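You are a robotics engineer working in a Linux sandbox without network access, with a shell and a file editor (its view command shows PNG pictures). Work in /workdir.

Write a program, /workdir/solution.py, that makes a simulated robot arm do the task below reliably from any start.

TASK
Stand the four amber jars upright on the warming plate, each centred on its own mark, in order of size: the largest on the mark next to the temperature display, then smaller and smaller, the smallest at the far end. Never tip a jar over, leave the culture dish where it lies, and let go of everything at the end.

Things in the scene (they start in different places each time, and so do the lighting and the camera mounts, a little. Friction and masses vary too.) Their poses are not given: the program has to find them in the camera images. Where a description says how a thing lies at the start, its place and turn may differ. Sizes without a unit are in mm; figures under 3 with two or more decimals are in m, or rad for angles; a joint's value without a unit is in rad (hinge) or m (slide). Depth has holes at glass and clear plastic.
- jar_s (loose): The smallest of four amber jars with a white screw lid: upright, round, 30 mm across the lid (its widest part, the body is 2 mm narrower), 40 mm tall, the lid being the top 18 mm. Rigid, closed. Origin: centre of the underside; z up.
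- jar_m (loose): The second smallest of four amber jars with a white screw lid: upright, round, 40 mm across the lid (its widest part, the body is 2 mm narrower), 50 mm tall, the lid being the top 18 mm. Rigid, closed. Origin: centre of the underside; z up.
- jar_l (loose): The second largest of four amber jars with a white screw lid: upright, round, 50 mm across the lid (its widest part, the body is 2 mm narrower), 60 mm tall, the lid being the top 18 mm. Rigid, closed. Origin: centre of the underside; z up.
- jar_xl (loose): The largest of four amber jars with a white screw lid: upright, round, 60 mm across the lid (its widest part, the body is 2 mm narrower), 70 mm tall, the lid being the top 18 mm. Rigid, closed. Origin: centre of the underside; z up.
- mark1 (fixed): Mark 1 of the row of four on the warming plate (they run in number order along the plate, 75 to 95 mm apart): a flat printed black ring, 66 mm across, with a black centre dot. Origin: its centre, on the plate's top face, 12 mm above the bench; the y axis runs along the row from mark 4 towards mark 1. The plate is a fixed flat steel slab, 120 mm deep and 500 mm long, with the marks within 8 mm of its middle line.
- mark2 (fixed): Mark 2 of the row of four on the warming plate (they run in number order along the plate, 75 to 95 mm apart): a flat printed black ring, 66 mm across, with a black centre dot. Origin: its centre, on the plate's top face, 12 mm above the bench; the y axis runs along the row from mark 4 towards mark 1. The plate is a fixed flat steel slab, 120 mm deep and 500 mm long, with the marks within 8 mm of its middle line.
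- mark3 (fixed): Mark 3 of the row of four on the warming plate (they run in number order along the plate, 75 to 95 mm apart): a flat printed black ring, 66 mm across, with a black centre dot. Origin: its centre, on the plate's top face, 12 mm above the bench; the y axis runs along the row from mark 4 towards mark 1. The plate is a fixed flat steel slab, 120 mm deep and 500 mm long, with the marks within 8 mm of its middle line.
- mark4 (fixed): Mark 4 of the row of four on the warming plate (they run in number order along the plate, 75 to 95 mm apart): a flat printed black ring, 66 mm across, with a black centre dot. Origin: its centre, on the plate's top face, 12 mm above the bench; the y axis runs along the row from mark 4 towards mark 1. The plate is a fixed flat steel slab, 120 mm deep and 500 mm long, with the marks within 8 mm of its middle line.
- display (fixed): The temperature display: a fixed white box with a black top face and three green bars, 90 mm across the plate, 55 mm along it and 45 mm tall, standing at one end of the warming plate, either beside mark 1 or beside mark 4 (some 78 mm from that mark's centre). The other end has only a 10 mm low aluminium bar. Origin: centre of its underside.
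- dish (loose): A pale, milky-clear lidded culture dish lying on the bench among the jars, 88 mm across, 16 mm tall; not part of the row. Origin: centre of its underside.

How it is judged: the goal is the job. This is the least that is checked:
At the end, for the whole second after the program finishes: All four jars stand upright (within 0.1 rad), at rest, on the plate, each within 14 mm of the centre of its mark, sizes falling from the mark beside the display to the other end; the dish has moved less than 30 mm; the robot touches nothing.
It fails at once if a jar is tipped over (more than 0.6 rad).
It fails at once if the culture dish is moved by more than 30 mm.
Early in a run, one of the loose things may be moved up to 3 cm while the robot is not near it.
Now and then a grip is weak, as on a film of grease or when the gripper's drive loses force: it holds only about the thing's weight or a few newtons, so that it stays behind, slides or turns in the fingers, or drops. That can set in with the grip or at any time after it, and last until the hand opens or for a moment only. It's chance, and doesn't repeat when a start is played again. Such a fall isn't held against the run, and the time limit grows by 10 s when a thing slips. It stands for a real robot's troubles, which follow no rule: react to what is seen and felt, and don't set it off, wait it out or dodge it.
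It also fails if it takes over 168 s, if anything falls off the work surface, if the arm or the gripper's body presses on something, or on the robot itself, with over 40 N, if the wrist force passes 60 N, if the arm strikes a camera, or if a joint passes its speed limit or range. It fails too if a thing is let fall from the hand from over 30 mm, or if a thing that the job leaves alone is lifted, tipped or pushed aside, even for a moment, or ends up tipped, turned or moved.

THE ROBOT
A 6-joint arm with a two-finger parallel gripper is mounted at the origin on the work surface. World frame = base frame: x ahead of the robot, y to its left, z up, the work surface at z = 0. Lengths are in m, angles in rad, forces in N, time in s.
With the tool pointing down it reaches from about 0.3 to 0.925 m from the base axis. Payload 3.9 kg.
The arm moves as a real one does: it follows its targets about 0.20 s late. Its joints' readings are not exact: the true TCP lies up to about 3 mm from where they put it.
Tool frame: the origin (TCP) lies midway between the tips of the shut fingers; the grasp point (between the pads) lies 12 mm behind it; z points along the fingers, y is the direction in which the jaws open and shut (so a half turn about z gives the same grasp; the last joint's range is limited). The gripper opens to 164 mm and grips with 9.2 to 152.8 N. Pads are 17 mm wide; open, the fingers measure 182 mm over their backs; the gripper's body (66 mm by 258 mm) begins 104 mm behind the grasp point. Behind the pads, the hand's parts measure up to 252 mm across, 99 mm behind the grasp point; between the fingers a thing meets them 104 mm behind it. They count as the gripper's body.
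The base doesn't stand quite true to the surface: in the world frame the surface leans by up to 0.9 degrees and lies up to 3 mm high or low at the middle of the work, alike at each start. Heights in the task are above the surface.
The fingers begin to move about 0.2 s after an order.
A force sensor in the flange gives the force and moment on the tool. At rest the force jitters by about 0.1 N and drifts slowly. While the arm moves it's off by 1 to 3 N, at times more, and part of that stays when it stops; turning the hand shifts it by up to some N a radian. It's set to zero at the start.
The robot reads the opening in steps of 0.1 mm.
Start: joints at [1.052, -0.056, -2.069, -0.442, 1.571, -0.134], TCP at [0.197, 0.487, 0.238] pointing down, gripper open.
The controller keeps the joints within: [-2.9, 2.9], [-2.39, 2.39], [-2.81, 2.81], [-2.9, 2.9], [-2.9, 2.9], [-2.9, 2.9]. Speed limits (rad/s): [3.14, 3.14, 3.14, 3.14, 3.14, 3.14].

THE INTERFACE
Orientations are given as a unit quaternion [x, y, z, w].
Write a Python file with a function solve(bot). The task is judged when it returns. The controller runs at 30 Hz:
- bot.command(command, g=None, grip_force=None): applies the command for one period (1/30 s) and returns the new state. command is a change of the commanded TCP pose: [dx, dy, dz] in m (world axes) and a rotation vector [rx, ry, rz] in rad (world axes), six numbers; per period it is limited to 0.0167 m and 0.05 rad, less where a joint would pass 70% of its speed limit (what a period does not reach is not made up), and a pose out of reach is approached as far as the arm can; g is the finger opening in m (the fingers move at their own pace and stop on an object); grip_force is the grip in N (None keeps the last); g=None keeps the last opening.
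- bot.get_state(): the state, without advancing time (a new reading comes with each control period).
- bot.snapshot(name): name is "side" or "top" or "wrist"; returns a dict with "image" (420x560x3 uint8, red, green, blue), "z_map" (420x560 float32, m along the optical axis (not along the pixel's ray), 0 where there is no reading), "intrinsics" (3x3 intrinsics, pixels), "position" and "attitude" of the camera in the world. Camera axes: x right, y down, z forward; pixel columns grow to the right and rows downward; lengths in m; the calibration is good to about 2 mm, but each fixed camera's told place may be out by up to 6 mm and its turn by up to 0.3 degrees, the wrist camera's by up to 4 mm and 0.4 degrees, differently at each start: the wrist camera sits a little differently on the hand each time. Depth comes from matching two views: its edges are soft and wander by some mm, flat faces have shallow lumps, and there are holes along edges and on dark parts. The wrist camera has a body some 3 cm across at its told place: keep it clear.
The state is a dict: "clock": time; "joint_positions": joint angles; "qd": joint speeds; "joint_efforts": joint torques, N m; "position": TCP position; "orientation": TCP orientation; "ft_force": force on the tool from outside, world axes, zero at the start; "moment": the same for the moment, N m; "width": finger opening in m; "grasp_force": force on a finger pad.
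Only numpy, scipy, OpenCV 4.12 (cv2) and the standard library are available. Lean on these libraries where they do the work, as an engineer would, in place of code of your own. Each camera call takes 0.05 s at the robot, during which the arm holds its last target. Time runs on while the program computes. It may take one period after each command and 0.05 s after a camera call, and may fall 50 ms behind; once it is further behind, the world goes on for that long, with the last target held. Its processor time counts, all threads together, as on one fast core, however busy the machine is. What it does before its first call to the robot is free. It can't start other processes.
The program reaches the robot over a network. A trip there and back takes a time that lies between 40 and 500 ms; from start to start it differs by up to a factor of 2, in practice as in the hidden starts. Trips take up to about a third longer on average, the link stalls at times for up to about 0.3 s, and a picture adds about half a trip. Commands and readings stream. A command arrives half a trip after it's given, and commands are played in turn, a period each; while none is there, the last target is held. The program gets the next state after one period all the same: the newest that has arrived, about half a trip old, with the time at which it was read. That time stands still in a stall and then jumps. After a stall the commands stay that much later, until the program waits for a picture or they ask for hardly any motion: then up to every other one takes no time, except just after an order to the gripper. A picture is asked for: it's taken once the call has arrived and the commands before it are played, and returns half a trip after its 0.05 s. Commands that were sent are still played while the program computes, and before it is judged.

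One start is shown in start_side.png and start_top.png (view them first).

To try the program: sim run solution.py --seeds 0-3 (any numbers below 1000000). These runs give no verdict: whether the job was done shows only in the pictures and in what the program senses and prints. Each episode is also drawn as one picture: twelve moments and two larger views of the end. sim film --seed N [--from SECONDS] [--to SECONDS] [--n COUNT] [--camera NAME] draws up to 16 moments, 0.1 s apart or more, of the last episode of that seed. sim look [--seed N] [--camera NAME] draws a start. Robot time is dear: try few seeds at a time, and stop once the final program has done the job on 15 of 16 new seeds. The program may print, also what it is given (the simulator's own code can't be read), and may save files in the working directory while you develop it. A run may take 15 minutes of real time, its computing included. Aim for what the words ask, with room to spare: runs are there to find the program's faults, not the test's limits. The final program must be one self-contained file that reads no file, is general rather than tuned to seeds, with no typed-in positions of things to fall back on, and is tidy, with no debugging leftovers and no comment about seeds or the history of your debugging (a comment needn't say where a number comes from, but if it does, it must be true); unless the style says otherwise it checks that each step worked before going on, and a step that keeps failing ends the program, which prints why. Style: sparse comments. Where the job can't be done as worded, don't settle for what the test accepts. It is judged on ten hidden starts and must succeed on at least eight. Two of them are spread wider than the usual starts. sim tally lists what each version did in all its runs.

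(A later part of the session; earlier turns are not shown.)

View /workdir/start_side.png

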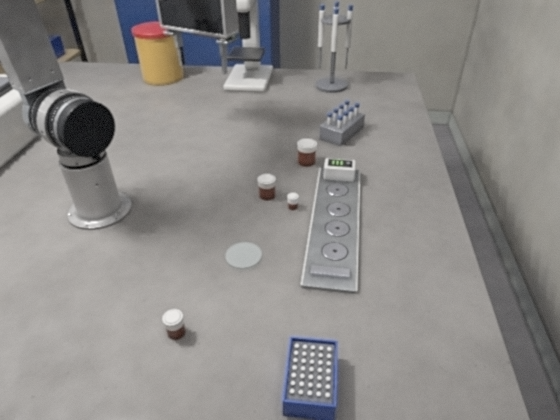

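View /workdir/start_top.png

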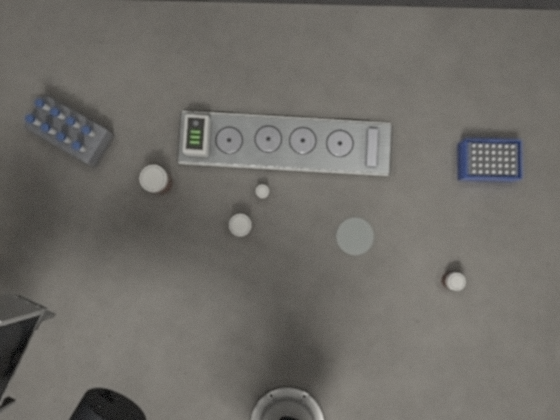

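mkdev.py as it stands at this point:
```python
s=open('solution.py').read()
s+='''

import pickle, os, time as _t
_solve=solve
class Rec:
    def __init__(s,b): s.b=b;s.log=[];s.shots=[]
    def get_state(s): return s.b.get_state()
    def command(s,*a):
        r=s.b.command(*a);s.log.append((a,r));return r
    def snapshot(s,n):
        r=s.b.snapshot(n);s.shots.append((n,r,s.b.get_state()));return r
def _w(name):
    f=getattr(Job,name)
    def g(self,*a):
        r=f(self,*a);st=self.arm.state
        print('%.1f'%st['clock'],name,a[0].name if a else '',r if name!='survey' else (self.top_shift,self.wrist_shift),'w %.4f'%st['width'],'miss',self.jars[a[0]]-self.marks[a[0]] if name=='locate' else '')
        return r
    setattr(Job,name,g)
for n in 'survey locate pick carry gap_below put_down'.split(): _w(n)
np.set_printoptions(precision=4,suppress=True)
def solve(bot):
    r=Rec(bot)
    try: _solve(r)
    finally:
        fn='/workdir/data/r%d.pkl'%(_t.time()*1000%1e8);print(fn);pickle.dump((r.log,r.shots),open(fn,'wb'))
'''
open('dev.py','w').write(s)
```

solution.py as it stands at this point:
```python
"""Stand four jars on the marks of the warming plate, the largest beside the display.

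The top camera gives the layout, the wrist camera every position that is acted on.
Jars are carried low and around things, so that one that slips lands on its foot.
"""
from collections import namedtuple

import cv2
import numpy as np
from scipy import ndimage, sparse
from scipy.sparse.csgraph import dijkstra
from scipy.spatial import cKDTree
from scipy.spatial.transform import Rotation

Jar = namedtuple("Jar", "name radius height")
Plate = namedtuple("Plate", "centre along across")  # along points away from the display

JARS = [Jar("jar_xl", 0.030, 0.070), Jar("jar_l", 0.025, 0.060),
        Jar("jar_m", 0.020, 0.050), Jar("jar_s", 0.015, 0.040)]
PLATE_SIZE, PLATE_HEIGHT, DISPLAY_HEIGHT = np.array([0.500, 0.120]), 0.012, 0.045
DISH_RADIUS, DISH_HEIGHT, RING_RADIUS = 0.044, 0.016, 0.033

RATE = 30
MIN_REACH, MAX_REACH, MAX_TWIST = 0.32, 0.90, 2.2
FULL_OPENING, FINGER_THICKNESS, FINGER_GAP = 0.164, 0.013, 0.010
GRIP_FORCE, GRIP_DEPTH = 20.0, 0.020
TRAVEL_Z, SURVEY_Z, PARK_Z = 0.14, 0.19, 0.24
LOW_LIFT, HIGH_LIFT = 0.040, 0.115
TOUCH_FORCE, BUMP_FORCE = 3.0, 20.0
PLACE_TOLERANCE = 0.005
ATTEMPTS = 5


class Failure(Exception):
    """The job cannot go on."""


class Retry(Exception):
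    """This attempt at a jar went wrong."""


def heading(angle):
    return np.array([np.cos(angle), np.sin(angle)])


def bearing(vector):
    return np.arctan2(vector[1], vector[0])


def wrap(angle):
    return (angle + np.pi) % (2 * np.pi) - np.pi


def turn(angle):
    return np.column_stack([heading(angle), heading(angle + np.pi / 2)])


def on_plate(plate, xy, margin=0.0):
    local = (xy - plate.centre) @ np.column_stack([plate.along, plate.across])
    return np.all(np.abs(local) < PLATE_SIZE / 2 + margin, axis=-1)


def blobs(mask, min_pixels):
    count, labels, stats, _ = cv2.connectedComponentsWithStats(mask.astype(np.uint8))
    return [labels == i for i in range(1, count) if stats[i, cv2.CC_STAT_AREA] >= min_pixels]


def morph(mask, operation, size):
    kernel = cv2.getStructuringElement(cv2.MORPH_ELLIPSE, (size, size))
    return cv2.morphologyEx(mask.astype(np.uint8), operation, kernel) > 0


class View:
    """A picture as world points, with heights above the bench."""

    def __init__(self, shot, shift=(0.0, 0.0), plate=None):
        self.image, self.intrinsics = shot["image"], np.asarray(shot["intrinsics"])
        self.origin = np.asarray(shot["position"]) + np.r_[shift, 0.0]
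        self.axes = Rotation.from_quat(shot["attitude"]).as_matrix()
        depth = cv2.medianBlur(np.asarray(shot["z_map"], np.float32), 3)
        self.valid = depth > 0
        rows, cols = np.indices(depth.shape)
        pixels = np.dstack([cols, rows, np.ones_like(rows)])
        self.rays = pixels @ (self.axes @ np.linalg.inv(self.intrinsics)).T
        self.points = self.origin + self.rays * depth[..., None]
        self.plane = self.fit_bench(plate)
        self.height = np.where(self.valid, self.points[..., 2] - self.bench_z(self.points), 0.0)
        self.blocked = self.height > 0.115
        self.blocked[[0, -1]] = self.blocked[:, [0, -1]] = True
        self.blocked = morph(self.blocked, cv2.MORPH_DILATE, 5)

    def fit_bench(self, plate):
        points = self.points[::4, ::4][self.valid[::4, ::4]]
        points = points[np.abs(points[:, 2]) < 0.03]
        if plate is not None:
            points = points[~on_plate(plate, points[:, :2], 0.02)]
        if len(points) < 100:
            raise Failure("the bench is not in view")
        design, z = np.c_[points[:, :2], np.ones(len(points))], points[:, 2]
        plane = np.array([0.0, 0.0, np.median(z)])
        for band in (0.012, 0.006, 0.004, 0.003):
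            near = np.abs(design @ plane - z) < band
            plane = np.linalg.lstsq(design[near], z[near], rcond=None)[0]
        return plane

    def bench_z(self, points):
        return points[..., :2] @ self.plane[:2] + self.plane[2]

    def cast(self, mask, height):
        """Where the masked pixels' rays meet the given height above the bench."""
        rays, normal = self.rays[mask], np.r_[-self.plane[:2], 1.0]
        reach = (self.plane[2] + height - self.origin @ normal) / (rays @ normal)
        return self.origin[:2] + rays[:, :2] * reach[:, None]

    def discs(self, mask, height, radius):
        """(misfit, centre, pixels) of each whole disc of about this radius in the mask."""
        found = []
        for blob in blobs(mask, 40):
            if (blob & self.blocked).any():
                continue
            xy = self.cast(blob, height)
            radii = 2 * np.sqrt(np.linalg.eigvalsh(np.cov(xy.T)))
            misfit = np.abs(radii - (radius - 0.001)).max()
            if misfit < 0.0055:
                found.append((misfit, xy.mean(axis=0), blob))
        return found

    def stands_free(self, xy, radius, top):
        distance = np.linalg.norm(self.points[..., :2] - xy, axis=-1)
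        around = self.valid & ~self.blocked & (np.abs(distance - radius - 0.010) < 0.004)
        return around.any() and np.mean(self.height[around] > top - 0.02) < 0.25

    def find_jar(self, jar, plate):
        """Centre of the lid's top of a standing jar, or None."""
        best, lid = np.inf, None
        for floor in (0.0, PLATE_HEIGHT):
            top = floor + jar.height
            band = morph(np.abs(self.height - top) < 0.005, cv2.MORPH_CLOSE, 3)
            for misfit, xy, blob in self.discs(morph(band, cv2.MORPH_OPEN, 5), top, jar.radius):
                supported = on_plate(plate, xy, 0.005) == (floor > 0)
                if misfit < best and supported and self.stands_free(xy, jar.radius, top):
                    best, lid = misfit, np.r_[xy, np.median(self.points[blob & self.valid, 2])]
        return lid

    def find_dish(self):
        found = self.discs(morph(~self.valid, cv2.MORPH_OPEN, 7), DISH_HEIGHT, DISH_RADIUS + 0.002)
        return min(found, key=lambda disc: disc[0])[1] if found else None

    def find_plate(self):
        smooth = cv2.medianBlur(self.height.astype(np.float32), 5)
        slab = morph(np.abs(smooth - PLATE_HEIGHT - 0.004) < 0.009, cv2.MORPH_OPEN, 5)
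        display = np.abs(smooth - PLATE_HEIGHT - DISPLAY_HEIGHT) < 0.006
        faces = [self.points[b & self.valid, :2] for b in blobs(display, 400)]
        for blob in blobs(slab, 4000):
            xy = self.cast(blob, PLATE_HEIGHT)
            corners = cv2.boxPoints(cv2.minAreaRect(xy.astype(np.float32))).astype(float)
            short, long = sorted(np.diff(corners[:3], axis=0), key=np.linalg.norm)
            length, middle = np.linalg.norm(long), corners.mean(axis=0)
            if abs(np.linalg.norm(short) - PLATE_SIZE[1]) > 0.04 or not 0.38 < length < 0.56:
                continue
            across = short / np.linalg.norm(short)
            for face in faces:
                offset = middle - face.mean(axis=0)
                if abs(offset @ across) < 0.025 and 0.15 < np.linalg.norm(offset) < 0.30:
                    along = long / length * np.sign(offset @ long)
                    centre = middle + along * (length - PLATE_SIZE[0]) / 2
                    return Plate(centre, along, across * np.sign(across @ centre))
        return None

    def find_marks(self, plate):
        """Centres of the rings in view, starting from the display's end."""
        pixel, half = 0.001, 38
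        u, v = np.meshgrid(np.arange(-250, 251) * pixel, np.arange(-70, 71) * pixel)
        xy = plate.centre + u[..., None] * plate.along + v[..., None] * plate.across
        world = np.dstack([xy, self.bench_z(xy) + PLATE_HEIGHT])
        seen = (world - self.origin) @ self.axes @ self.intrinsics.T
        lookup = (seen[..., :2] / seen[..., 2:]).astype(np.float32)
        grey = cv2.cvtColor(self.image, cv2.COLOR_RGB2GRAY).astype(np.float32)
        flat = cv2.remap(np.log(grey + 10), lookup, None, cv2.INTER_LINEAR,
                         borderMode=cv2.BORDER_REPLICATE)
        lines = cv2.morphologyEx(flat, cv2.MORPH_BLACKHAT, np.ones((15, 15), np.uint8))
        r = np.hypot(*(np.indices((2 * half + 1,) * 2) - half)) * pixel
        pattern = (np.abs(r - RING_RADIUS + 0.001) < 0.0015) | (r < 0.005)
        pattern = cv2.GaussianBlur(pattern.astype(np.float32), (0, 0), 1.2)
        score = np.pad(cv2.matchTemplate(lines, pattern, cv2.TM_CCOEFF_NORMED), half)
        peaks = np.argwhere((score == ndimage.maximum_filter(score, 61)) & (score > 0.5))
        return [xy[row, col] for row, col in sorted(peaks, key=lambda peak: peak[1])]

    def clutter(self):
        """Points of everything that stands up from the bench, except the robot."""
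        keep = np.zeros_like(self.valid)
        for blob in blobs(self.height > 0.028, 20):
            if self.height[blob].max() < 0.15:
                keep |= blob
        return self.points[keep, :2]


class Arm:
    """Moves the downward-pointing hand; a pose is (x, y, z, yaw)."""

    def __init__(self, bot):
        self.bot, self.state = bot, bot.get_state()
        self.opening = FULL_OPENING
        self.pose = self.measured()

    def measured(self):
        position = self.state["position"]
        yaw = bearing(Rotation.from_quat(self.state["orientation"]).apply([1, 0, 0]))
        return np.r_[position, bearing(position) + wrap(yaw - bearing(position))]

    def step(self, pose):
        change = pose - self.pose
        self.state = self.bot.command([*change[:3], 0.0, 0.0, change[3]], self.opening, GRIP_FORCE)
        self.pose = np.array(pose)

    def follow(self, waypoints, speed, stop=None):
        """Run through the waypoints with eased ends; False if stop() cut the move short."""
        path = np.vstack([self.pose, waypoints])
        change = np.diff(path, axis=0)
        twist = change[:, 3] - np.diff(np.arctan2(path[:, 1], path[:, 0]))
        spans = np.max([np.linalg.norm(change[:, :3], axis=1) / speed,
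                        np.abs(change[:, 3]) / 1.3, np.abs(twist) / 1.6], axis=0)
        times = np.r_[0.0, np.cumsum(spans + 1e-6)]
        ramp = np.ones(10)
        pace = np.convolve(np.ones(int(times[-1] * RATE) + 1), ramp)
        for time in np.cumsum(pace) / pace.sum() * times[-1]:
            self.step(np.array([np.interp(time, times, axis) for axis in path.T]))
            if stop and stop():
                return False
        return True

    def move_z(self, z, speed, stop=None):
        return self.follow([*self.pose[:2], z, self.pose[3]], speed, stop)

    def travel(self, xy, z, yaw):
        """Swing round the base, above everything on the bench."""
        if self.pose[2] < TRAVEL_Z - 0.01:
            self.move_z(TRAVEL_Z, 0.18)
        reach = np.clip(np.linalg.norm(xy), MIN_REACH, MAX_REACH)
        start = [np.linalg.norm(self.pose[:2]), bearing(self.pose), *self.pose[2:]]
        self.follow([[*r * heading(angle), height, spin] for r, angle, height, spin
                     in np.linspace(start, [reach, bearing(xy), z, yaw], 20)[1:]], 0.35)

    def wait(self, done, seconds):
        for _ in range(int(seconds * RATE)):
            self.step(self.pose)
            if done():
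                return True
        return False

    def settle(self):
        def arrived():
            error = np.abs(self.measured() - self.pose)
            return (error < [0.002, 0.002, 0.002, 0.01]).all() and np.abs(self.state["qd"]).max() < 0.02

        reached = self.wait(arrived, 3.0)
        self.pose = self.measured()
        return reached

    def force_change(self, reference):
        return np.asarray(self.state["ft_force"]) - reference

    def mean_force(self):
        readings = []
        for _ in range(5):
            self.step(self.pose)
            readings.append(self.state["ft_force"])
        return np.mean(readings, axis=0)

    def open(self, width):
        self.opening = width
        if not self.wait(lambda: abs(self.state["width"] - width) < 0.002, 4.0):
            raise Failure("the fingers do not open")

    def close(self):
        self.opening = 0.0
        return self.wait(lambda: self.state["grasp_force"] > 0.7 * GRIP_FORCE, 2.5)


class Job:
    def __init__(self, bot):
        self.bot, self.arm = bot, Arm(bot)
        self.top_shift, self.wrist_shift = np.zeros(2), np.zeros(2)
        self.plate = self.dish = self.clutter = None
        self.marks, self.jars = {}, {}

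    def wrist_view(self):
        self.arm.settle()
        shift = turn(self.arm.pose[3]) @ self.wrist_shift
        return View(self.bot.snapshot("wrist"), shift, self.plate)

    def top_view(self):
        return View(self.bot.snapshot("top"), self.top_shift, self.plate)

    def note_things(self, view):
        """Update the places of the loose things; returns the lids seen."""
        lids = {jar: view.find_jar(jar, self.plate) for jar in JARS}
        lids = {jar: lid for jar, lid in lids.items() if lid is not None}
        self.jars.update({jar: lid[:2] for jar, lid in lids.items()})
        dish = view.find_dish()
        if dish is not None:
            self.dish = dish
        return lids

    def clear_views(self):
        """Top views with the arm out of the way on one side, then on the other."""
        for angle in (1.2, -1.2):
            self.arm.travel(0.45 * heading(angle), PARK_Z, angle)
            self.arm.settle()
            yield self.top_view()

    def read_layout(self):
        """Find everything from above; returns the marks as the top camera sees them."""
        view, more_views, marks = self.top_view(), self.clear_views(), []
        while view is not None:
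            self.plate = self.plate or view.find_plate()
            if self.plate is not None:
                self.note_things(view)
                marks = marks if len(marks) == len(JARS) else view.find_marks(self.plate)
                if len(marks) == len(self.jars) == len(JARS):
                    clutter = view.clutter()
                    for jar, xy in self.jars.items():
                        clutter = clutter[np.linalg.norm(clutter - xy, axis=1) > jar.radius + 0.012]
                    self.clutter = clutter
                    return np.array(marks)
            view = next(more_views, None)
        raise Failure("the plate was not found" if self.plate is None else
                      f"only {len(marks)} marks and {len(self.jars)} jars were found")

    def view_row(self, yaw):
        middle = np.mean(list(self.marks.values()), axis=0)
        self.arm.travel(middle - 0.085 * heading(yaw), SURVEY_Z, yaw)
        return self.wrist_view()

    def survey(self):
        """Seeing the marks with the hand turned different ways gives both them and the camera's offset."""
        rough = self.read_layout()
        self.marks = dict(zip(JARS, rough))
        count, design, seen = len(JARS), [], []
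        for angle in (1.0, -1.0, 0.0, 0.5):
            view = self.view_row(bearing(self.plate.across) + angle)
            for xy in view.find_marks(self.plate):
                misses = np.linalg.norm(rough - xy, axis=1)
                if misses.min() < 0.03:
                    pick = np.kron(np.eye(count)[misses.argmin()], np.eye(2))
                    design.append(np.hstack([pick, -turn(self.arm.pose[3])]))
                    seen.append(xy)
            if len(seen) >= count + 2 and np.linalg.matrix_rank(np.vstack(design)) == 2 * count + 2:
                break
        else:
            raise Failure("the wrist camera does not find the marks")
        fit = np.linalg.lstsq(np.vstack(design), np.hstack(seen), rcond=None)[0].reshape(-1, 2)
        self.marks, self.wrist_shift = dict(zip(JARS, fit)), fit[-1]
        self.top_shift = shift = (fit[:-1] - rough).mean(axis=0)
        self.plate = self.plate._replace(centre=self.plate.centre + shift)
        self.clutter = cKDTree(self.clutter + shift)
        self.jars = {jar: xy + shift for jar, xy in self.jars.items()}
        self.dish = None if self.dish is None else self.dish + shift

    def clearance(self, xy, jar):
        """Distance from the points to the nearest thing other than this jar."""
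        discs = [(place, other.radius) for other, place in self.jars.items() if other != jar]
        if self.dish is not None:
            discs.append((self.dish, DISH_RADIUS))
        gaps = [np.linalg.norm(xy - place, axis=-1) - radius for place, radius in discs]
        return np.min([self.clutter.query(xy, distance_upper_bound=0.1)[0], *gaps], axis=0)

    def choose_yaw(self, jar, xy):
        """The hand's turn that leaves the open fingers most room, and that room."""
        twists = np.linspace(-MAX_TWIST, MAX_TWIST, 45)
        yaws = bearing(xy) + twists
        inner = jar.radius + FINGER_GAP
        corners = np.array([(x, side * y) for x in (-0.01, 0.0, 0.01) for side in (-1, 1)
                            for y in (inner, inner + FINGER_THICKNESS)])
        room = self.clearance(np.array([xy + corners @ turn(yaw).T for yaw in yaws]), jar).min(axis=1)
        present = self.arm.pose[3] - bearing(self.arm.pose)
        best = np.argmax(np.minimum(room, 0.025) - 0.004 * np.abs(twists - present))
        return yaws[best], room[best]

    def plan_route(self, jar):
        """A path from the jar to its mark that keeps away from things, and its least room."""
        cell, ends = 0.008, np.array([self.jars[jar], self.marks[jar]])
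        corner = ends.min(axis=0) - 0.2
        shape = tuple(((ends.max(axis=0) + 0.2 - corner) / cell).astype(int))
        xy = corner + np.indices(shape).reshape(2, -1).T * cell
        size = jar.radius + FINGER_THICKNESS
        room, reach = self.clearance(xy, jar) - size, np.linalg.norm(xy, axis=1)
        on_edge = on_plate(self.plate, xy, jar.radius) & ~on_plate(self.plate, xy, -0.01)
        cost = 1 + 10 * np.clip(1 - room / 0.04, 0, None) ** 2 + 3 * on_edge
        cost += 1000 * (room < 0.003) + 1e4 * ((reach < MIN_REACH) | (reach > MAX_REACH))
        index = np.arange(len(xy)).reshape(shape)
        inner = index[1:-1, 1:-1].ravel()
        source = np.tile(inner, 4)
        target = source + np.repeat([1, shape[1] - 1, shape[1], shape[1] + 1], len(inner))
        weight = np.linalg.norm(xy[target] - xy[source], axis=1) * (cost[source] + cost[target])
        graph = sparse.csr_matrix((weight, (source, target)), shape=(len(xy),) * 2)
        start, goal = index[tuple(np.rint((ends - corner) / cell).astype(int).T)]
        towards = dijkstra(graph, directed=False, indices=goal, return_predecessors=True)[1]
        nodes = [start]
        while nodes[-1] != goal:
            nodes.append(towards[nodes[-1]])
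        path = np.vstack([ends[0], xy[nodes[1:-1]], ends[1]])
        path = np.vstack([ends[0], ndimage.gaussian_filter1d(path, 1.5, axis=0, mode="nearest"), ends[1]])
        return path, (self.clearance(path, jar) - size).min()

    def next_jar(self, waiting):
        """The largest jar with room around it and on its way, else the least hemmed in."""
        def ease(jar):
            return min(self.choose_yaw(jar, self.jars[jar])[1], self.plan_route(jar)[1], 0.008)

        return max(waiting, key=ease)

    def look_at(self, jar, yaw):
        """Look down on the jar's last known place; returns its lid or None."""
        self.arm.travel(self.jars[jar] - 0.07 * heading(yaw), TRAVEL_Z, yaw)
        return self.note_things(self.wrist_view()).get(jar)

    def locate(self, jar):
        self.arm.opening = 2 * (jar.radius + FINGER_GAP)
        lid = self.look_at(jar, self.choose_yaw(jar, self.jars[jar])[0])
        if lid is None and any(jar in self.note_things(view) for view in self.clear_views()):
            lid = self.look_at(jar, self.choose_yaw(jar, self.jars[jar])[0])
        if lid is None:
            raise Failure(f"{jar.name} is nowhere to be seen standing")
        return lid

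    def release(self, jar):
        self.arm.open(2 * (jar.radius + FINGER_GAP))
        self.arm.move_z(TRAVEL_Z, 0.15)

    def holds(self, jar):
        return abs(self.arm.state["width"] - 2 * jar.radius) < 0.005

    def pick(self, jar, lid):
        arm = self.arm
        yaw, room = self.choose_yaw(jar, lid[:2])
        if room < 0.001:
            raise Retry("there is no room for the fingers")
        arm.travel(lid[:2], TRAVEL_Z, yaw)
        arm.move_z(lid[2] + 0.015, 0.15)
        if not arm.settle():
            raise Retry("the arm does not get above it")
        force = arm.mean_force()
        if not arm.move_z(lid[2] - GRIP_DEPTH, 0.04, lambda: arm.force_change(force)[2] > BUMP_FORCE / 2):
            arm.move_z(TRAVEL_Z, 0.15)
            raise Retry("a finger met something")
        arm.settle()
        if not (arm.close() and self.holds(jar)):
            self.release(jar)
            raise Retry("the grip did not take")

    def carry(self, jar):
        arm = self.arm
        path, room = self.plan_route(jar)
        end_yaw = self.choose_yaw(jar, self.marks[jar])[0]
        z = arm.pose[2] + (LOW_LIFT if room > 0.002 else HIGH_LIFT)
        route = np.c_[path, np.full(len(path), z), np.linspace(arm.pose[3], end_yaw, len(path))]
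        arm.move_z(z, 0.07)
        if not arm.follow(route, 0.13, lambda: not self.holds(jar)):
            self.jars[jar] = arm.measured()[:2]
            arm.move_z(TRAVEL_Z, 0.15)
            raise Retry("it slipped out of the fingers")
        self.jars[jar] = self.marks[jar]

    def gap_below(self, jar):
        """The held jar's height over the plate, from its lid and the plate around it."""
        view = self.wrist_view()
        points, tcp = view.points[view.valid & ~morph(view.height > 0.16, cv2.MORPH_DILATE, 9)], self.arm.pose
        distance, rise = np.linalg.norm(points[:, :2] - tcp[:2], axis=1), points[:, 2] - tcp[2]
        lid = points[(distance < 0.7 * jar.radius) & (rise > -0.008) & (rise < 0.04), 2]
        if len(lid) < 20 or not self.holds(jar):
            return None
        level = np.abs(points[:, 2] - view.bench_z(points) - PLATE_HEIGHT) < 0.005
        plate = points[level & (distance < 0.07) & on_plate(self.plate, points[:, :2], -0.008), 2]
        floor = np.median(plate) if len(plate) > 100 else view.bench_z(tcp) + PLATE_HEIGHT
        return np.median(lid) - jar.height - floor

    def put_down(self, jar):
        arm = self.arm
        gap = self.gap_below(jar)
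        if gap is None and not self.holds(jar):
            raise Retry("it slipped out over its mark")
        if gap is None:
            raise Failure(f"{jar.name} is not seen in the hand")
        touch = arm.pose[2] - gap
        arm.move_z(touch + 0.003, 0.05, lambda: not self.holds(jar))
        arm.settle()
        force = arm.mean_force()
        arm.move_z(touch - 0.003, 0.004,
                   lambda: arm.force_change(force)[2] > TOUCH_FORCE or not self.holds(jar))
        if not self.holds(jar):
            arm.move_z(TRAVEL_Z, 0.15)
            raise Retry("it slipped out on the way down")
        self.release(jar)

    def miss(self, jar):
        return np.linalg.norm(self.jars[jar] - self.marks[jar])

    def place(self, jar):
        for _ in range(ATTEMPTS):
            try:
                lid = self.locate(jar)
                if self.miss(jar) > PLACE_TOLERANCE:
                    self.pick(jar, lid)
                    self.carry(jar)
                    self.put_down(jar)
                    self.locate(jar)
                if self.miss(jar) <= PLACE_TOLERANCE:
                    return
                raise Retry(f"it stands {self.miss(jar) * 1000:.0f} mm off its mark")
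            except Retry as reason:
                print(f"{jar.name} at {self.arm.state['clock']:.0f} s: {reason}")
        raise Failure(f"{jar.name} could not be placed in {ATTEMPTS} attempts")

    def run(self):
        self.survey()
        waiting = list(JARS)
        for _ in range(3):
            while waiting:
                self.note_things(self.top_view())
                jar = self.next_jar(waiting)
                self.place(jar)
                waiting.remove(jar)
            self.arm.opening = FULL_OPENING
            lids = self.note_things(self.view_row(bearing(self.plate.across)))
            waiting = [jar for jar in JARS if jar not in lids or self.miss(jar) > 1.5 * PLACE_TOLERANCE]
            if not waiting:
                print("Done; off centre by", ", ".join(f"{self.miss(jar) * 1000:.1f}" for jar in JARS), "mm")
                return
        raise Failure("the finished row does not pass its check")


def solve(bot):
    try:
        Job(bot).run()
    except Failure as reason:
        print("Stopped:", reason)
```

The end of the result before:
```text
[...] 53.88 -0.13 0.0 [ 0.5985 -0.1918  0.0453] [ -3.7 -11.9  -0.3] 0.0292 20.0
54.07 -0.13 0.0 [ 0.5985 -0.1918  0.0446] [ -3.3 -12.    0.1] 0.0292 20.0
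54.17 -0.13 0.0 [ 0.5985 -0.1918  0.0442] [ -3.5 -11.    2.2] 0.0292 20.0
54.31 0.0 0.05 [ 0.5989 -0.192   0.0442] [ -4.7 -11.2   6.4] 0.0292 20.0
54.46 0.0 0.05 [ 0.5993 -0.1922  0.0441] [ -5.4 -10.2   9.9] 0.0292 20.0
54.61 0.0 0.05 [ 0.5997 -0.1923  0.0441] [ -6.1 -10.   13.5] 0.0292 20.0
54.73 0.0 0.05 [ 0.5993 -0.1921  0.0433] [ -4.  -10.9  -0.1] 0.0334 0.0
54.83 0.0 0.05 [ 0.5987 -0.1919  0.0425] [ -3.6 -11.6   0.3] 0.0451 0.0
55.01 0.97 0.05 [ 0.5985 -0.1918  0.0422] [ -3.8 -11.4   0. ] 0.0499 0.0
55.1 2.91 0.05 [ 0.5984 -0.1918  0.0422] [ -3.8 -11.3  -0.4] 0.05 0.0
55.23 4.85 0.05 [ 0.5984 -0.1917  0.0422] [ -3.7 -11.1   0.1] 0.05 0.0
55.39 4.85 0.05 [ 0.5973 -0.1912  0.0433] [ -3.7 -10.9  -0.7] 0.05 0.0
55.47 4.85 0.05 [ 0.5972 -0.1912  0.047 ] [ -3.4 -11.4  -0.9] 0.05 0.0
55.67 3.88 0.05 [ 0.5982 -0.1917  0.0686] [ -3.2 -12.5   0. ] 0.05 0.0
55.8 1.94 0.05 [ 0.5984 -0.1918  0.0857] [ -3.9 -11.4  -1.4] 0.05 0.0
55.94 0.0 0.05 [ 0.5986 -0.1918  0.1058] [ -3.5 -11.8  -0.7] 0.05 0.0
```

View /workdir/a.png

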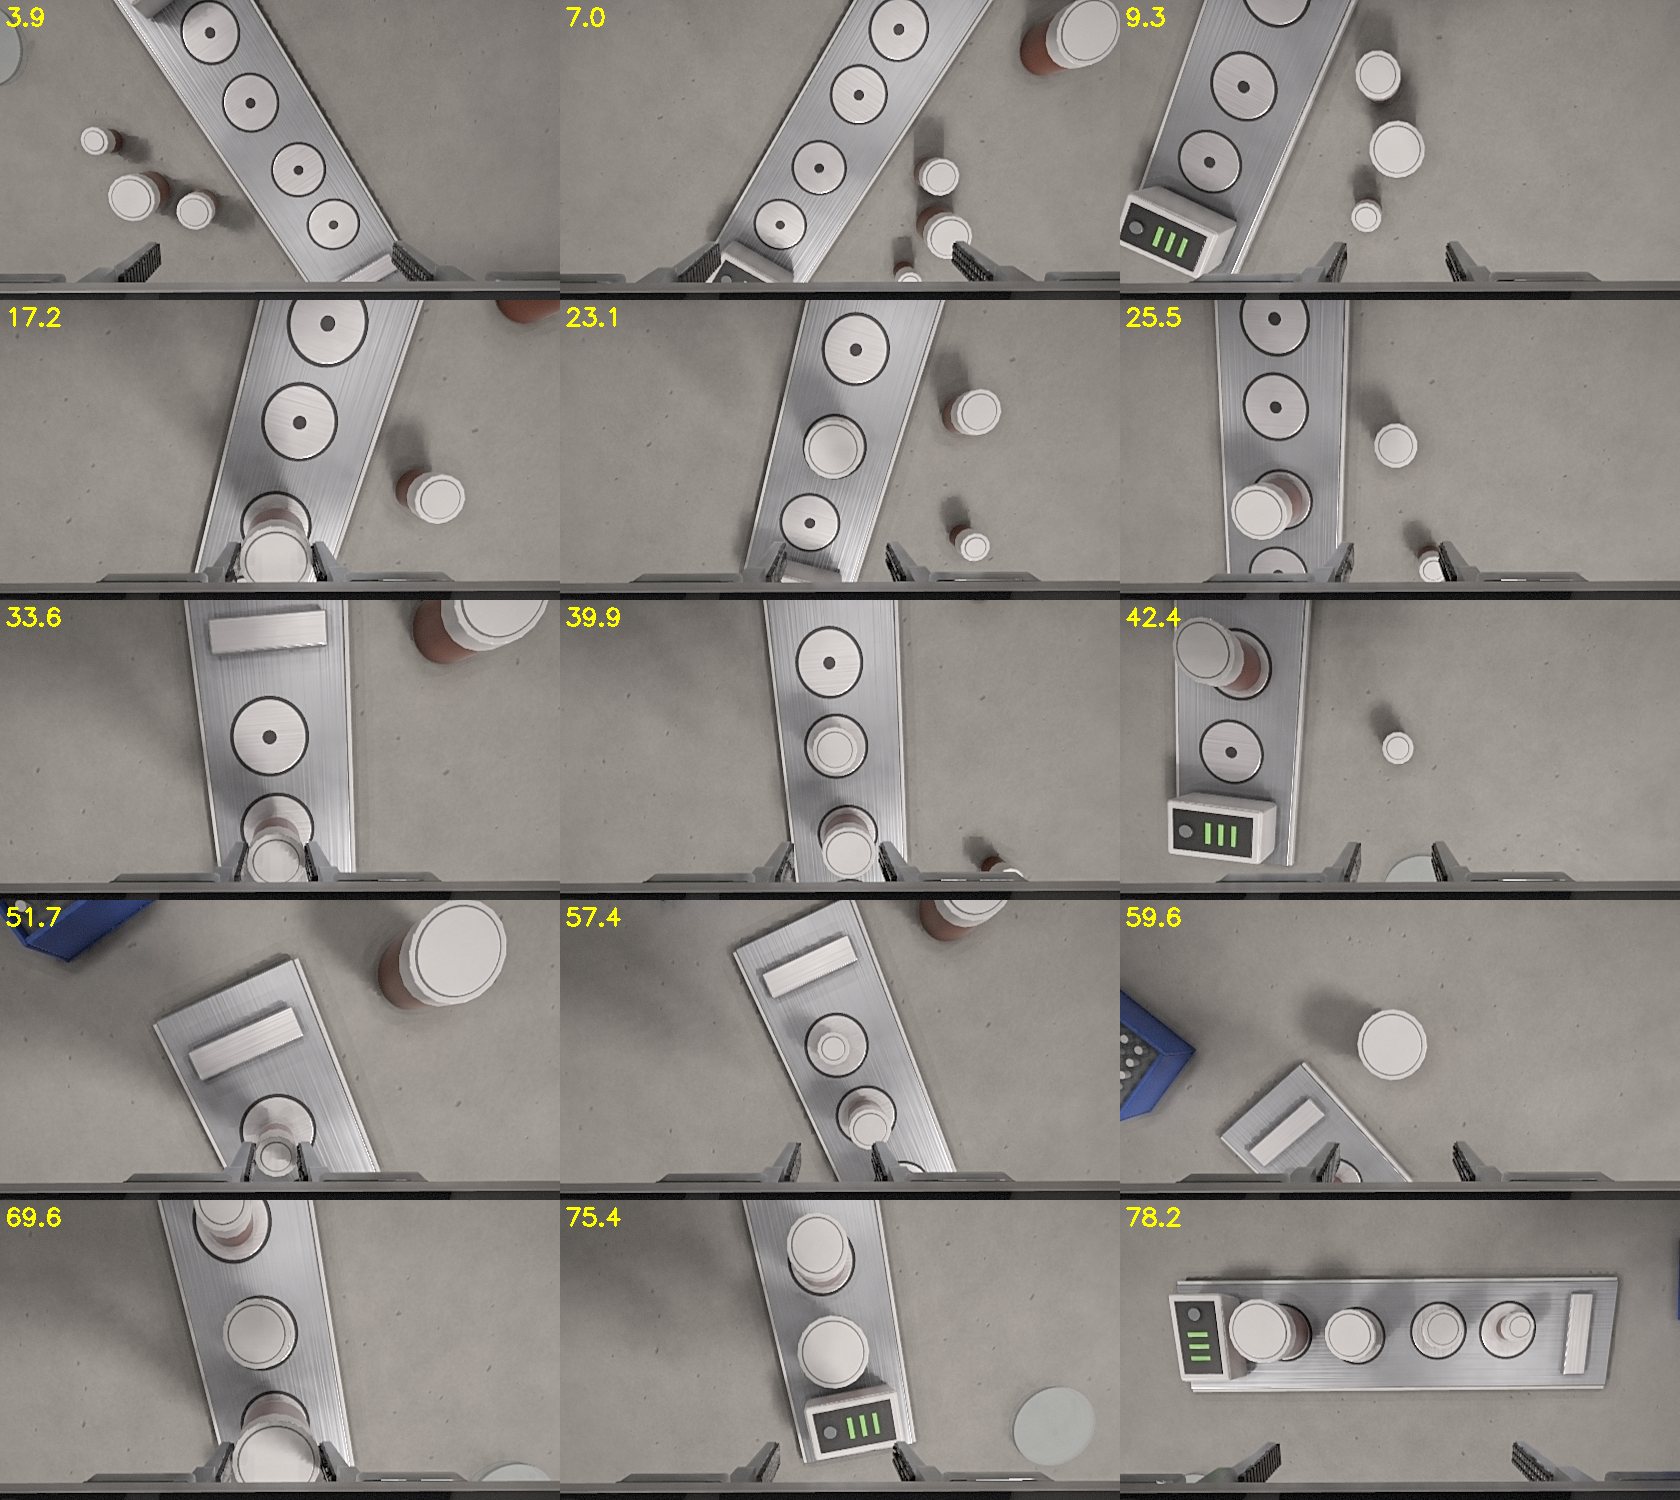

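```bash
cd /workdir; python3 - <<'E'
s=open('solution.py').read()
def rep(a,b):
    global s
    assert s.count(a)==1,a
    s=s.replace(a,b)
def between(a,b,new):
    global s
    i=s.index(a);j=s.index(b,i);s=s[:i]+new+s[j:]
rep("GRIP_FORCE, GRIP_DEPTH = 20.0, 0.020","GRIP_FORCE, GRIP_DEPTH = 16.0, 0.020")
rep("TOUCH_FORCE, BUMP_FORCE = 3.0, 20.0","TOUCH_FORCE, BUMP_FORCE = 2.5, 8.0")
rep("BUMP_FORCE / 2","BUMP_FORCE")
rep("MIN_REACH, MAX_REACH, MAX_TWIST = 0.32, 0.90, 2.2","MIN_REACH, MAX_REACH, MAX_TWIST = 0.33, 0.90, 2.2")
between("        reach = np.clip(np.linalg.norm(xy), MIN","    def wait(",'''        start = [np.linalg.norm(self.pose[:2]), bearing(self.pose), *self.pose[2:]]
        sweep = np.linspace(start, [np.linalg.norm(xy), bearing(xy), z, yaw], 20)[1:]
        self.follow([[*reach * heading(angle), *rest] for reach, angle, *rest in sweep], 0.35)

''')
between("    def settle(self):","    def mean_force",'''    def arrived(self):
        near = (np.abs(self.measured() - self.pose) < [0.002, 0.002, 0.002, 0.01]).all()
        return near and np.abs(self.state["qd"]).max() < 0.02

    def settle(self):
        if self.wait(self.arrived, 3.0):
            return True
        self.pose = self.measured()
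        return False

    def feeler(self, limit):
        """A test for an upward push of more than the limit, counted from now."""
        rest = self.mean_force()
        return lambda: self.state["ft_force"][2] - rest[2] > limit

''')
rep('''    def wrist_view(self):''','''    def view_from(self, target, ahead, z, yaw):
        """A wrist view with the target this far ahead of the fingers."""
        xy = target - ahead * heading(yaw)
        self.arm.travel(np.clip(np.linalg.norm(xy), MIN_REACH, MAX_REACH) * heading(bearing(xy)), z, yaw)
        return self.wrist_view()

    def wrist_view(self):''')
between("        middle = np.mean(list(self.marks","    def survey",'''        return self.view_from(np.mean(list(self.marks.values()), axis=0), 0.085, SURVEY_Z, yaw)

''')
rep("self.marks, self.jars = {}, {}","self.marks, self.mark_z, self.jars = {}, {}, {}")
rep("                    seen.append(xy)\n","                    seen.append(xy)\n                    self.mark_z[JARS[misses.argmin()]] = view.bench_z(xy) + PLATE_HEIGHT\n")
between("    def choose_yaw","        cell, ends =",'''    def finger_room(self, jar, places, yaws, gap):
        """Room beside the fingers at each pose, when they stand this far off the lid."""
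        inner = jar.radius + gap
        corners = np.array([(x, side * y) for x in (-0.01, 0.0, 0.01) for side in (-1, 1)
                            for y in (inner, inner + FINGER_THICKNESS)])
        outline = np.array([corners @ turn(yaw).T for yaw in yaws]) + places[..., None, :]
        return self.clearance(outline, jar).min(axis=1)

    def choose_yaw(self, jar, xy):
        """The hand's turn that leaves the open fingers most room, and that room."""
        twists = np.linspace(-MAX_TWIST, MAX_TWIST, 45)
        yaws = bearing(xy) + twists
        room = self.finger_room(jar, xy, yaws, FINGER_GAP)
        present = self.arm.pose[3] - bearing(self.arm.pose)
        best = np.argmax(np.minimum(room, 0.025) - 0.004 * np.abs(twists - present))
        return yaws[best], room[best]

    def plan_route(self, jar, start_yaw):
        """Places and yaws from the jar to its mark that keep away from things, and the least room."""
''')
rep('''        size = jar.radius + FINGER_THICKNESS
        room, reach = self.clearance(xy, jar) - size, np.linalg.norm(xy, axis=1)''','''        room = self.clearance(xy, jar) - jar.radius - FINGER_THICKNESS
        reach = np.linalg.norm(xy, axis=1)''')
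between("        return path, (self.clearance(path","        return max(waiting",'''        yaws = np.linspace(start_yaw, self.choose_yaw(jar, ends[1])[0], len(path))
        room = np.minimum(self.clearance(path, jar) - jar.radius, self.finger_room(jar, path, yaws, 0.0))
        return path, yaws, room.min()

    def next_jar(self, waiting):
        """The largest jar with room around it and on its way, else the least hemmed in."""
        def ease(jar):
            yaw, room = self.choose_yaw(jar, self.jars[jar])
            return min(room, self.plan_route(jar, yaw)[2], 0.008)

''')
between("    def look_at","    def release",'''    def look_at(self, jar):
        """Look down on the jar's last known place; returns its lid or None."""
        yaw = self.choose_yaw(jar, self.jars[jar])[0]
        return self.note_things(self.view_from(self.jars[jar], 0.07, TRAVEL_Z, yaw)).get(jar)

    def locate(self, jar):
        self.arm.opening = 2 * (jar.radius + FINGER_GAP)
        expected = self.jars[jar]
        lid = self.look_at(jar)
        if lid is None:
            if any(jar in self.note_things(view) for view in self.clear_views()):
                lid = self.look_at(jar)
        elif np.linalg.norm(lid[:2] - expected) > 0.04:
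            lid = self.look_at(jar)
        if lid is None:
            raise Failure(f"{jar.name} is nowhere to be seen standing")
        return lid

''')
between("    def holds(","    def gap_below",'''    def lost(self, jar):
        return abs(self.arm.state["width"] - 2 * jar.radius) > 0.005

    def check_grip(self, jar):
        if self.lost(jar):
            self.jars[jar] = self.arm.measured()[:2]
            self.arm.move_z(max(self.arm.pose[2], TRAVEL_Z), 0.15)
            raise Retry("it slipped out of the fingers")

    def pick(self, jar, lid):
        arm = self.arm
        yaw, room = self.choose_yaw(jar, lid[:2])
        if room < 0.001:
            raise Retry("there is no room for the fingers")
        arm.travel(lid[:2], TRAVEL_Z, yaw)
        arm.move_z(lid[2] + 0.015, 0.15)
        if not arm.settle():
            raise Retry("the arm does not get above it")
        if not (arm.move_z(lid[2] - GRIP_DEPTH, 0.04, arm.feeler(BUMP_FORCE)) and arm.settle()):
            raise Retry("a finger met something")
        if not arm.close() or self.lost(jar):
            self.release(jar)
            raise Retry("the grip did not take")

    def carry(self, jar):
        arm = self.arm
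        path, yaws, room = self.plan_route(jar, arm.pose[3])
        lift = LOW_LIFT if room > 0.004 else HIGH_LIFT
        lid_z = self.mark_z[jar] + jar.height
        start_z = arm.pose[2] + lift - PLATE_HEIGHT * on_plate(self.plate, path[0], 0.005)
        heights = np.linspace(start_z, lid_z - GRIP_DEPTH - PLATE_HEIGHT + lift, len(path))
        arm.move_z(start_z, 0.07)
        arm.follow(np.c_[path, heights, yaws], 0.13, lambda: self.lost(jar))
        self.check_grip(jar)
        # Stop just below the standing lid's level: if the jar has dropped, the fingers only touch it.
        arm.move_z(lid_z - 0.004, 0.07, lambda: self.lost(jar))
        arm.wait(lambda: arm.arrived() or self.lost(jar), 3.0)
        self.check_grip(jar)
        self.jars[jar] = self.marks[jar]

''')
between("    def gap_below","    def miss(",'''    def gap_below(self, jar):
        """The held jar's height over the plate, from a view of its lid."""
        view, tcp = self.wrist_view(), self.arm.pose
        self.check_grip(jar)
        points = view.points[view.valid & ~morph(view.height > 0.125, cv2.MORPH_DILATE, 9)]
        distance, rise = np.linalg.norm(points[:, :2] - tcp[:2], axis=1), points[:, 2] - tcp[2]
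        lid = points[(distance < 0.7 * jar.radius) & (rise > -0.008) & (rise < 0.04), 2]
        if len(lid) < 20:
            raise Failure(f"{jar.name} is not seen in the hand")
        return np.median(lid) - jar.height - view.bench_z(tcp) - PLATE_HEIGHT

    def put_down(self, jar):
        arm = self.arm
        for _ in range(3):
            gap = self.gap_below(jar)
            if gap < 0.002:
                break
            touch, pushed = arm.pose[2] - gap, arm.feeler(TOUCH_FORCE)

            def stop():
                return pushed() or self.lost(jar)

            free = arm.move_z(touch + 0.003, 0.02, stop) and arm.move_z(touch - 0.002, 0.004, stop)
            landed = not free or arm.wait(stop, 0.8)
            self.check_grip(jar)
            if landed and not arm.wait(lambda: not pushed(), 0.2):
                break
        else:
            raise Failure(f"{jar.name} does not come down on the plate")
        self.release(jar)

''')
between("    def run(self):","\n\ndef solve",'''    def run(self):
        self.survey()
        waiting = list(JARS)
        while waiting:
            self.note_things(self.top_view())
            jar = self.next_jar(waiting)
            self.place(jar)
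            waiting.remove(jar)
        self.arm.opening = FULL_OPENING
        lids = self.note_things(self.view_row(bearing(self.plate.across)))
        for jar in JARS:
            if jar not in lids or self.miss(jar) > PLACE_TOLERANCE:
                self.place(jar)
        print("Done; off centre by", ", ".join(f"{self.miss(jar) * 1000:.1f}" for jar in JARS), "mm")
''')
open('solution.py','w').write(s)
E
sed -i "s/'survey locate pick carry gap_below put_down'/'survey locate pick carry gap_below put_down'/" mkdev.py; python3 mkdev.py; sim run dev.py --seeds 2-5 | grep -v -E " pick | carry | put_down "
```

```text
seed 2: ran (86.88 s, 0.57 s of it while the program computed)
  peaks (forces smoothed over 0.04 s; joint_speed as a share of its limit): {'wrist_N': 15.91, 'joint_speed': 0.45}
  printed:
    6.4 survey  (array([-0.0045, -0.0013]), array([0.0043, 0.0028])) w 0.1640 miss 
    8.4 locate jar_xl [0.4964 0.0582 0.0717] w 0.0800 miss [-0.1305 -0.0073]
    16.3 gap_below jar_xl 0.015995744195169064 w 0.0597 miss 
    18.8 gap_below jar_xl 0.0014424073644163354 w 0.0597 miss 
    21.7 locate jar_xl [0.6287 0.0656 0.0832] w 0.0800 miss [0.0019 0.0001]
    23.8 locate jar_l [0.4728 0.0061 0.0617] w 0.0700 miss [-0.1384  0.0257]
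    31.9 gap_below jar_l 0.016347268516957055 w 0.0496 miss 
    37.3 gap_below jar_l 0.0013666771180270865 w 0.0497 miss 
    40.2 locate jar_l [ 0.6132 -0.0199  0.0735] w 0.0700 miss [ 0.0019 -0.0003]
    42.5 locate jar_m [ 0.4557 -0.2414  0.0527] w 0.0600 miss [-0.1481 -0.1364]
    51.1 gap_below jar_m 0.016447316850335816 w 0.0396 miss 
    56.5 locate jar_m [ 0.6047 -0.1051  0.0636] w 0.0600 miss [ 0.0009 -0.0002]
    58.9 locate jar_s [0.4423 0.1379 0.0411] w 0.0500 miss [-0.1606  0.3284]
    jar_s at 65 s: it slipped out of the fingers
    66.5 locate jar_s [0.4412 0.1381 0.0409] w 0.0500 miss [-0.1616  0.3286]
    76.5 gap_below jar_s 0.016824406691818054 w 0.0296 miss 
    81.9 locate jar_s [ 0.6031 -0.1911  0.0537] w 0.0500 miss [ 0.0002 -0.0006]
    Done; off centre by 1.2, 1.7, 1.7, 1.5 mm
    /workdir/data/r21622172.pkl
seed 3: ran (79.06 s, 0.58 s of it while the program computed)
  peaks (forces smoothed over 0.04 s; joint_speed as a share of its limit): {'wrist_N': 14.3, 'joint_speed': 0.49}
  printed:
    5.5 survey  (array([0.001 , 0.0035]), array([0.0018, 0.0004])) w 0.1640 miss 
    7.4 locate jar_xl [ 0.4214 -0.0477  0.0763] w 0.0800 miss [-0.1162 -0.0069]
    14.9 gap_below jar_xl 0.01572317077674971 w 0.0596 miss 
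    20.1 locate jar_xl [ 0.5389 -0.0411  0.0878] w 0.0800 miss [ 0.0013 -0.0003]
    22.0 locate jar_l [ 0.5141 -0.2379  0.0667] w 0.0700 miss [-0.0227 -0.2812]
    32.2 gap_below jar_l 0.016267331756633266 w 0.0496 miss 
    37.3 locate jar_l [0.5382 0.0428 0.0775] w 0.0700 miss [ 0.0014 -0.0005]
    39.5 locate jar_m [0.4116 0.2946 0.055 ] w 0.0600 miss [-0.127   0.1703]
    47.9 gap_below jar_m 0.016557689853468855 w 0.0395 miss 
    53.1 locate jar_m [0.5399 0.1244 0.067 ] w 0.0600 miss [0.0013 0.0001]
    55.9 locate jar_s [ 0.5382 -0.3341  0.0467] w 0.0500 miss [ 0.0129 -0.5462]
    67.8 gap_below jar_s 0.01714438570562725 w 0.0295 miss 
    71.7 gap_below jar_s 0.0009981976845546067 w 0.0298 miss 
    74.7 locate jar_s [0.5252 0.2118 0.0565] w 0.0500 miss [-0.     -0.0003]
    Done; off centre by 4.0, 2.7, 1.6, 2.3 mm
    /workdir/data/r21618176.pkl
seed 4: ran (74.42 s, 0.66 s of it while the program computed)
  peaks (forces smoothed over 0.04 s; joint_speed as a share of its limit): {'wrist_N': 14.13, 'joint_speed': 0.48}
  printed:
    6.5 survey  (array([0.0055, 0.0006]), array([0.0012, 0.0006])) w 0.1640 miss 
    8.5 locate jar_xl [ 0.5313 -0.1056  0.071 ] w 0.0800 miss [-0.1422  0.0754]
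    16.4 gap_below jar_xl 0.015830437219800046 w 0.0597 miss 
    21.6 locate jar_xl [ 0.675  -0.1813  0.0829] w 0.0800 miss [ 0.0016 -0.0003]
    23.6 locate jar_l [ 0.5102 -0.2312  0.0615] w 0.0700 miss [-0.1638 -0.135 ]
    32.2 gap_below jar_l 0.01625131320080341 w 0.0497 miss 
    37.5 locate jar_l [ 0.6757 -0.0965  0.0724] w 0.0700 miss [ 0.0017 -0.0003]
    39.8 locate jar_m [ 0.4407 -0.1114  0.0512] w 0.0600 miss [-0.2495 -0.0957]
    49.0 gap_below jar_m 0.016387209115247752 w 0.0396 miss 
    54.4 locate jar_m [ 0.6914 -0.0161  0.0619] w 0.0600 miss [ 0.0013 -0.0004]
    56.5 locate jar_s [0.5477 0.0813 0.0399] w 0.0500 miss [-0.148  0.013]
    64.5 gap_below jar_s 0.0168032987872054 w 0.0296 miss 
    69.8 locate jar_s [0.6967 0.0687 0.0514] w 0.0500 miss [0.001  0.0004]
    Done; off centre by 4.3, 3.0, 1.5, 1.0 mm
    /workdir/data/r21611265.pkl
seed 5: ran (94.86 s, 0.56 s of it while the program computed)
  peaks (forces smoothed over 0.04 s; joint_speed as a share of its limit): {'wrist_N': 16.22, 'joint_speed': 0.47}
  printed:
    6.4 survey  (array([0.0033, 0.0001]), array([-0.0013,  0.0027])) w 0.1640 miss 
    8.9 locate jar_xl [0.3876 0.2271 0.0727] w 0.0800 miss [-0.2808  0.3532]
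    jar_xl at 15 s: it slipped out of the fingers
    16.0 locate jar_xl [0.3883 0.2278 0.0726] w 0.0800 miss [-0.2801  0.3539]
    26.9 gap_below jar_xl 0.016369690975833497 w 0.0597 miss 
    32.1 locate jar_xl [ 0.6702 -0.1264  0.085 ] w 0.0800 miss [ 0.0018 -0.0004]
    34.3 locate jar_l [ 0.4061 -0.2043  0.0641] w 0.0700 miss [-0.2677 -0.1681]
    jar_l at 41 s: it slipped out of the fingers
    41.7 locate jar_l [ 0.406  -0.2046  0.0641] w 0.0699 miss [-0.2678 -0.1684]
    52.6 gap_below jar_l 0.016490279419082227 w 0.0496 miss 
    58.0 locate jar_l [ 0.6758 -0.0366  0.0745] w 0.0700 miss [ 0.002  -0.0003]
    59.9 locate jar_m [ 0.5735 -0.0345  0.0528] w 0.0600 miss [-0.0993 -0.0836]
    67.7 gap_below jar_m 0.016658773467370516 w 0.0396 miss 
    73.1 locate jar_m [0.6746 0.0485 0.064 ] w 0.0600 miss [ 0.0018 -0.0006]
    75.3 locate jar_s [ 0.4846 -0.0947  0.0431] w 0.0500 miss [-0.1927 -0.2222]
    84.6 gap_below jar_s 0.016871835941276853 w 0.0295 miss 
    90.2 locate jar_s [0.6792 0.1273 0.0535] w 0.0500 miss [ 0.0019 -0.0002]
    Done; off centre by 4.1, 3.2, 1.6, 2.4 mm
    /workdir/data/r21631875.pkl
seed 2 drawn, picture: /workdir/pics/film_13_2.png
seed 3 drawn, picture: /workdir/pics/film_13_3.png
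seed 4 drawn, picture: /workdir/pics/film_13_4.png
seed 5 drawn, picture: /workdir/pics/film_13_5.png
4 run
```

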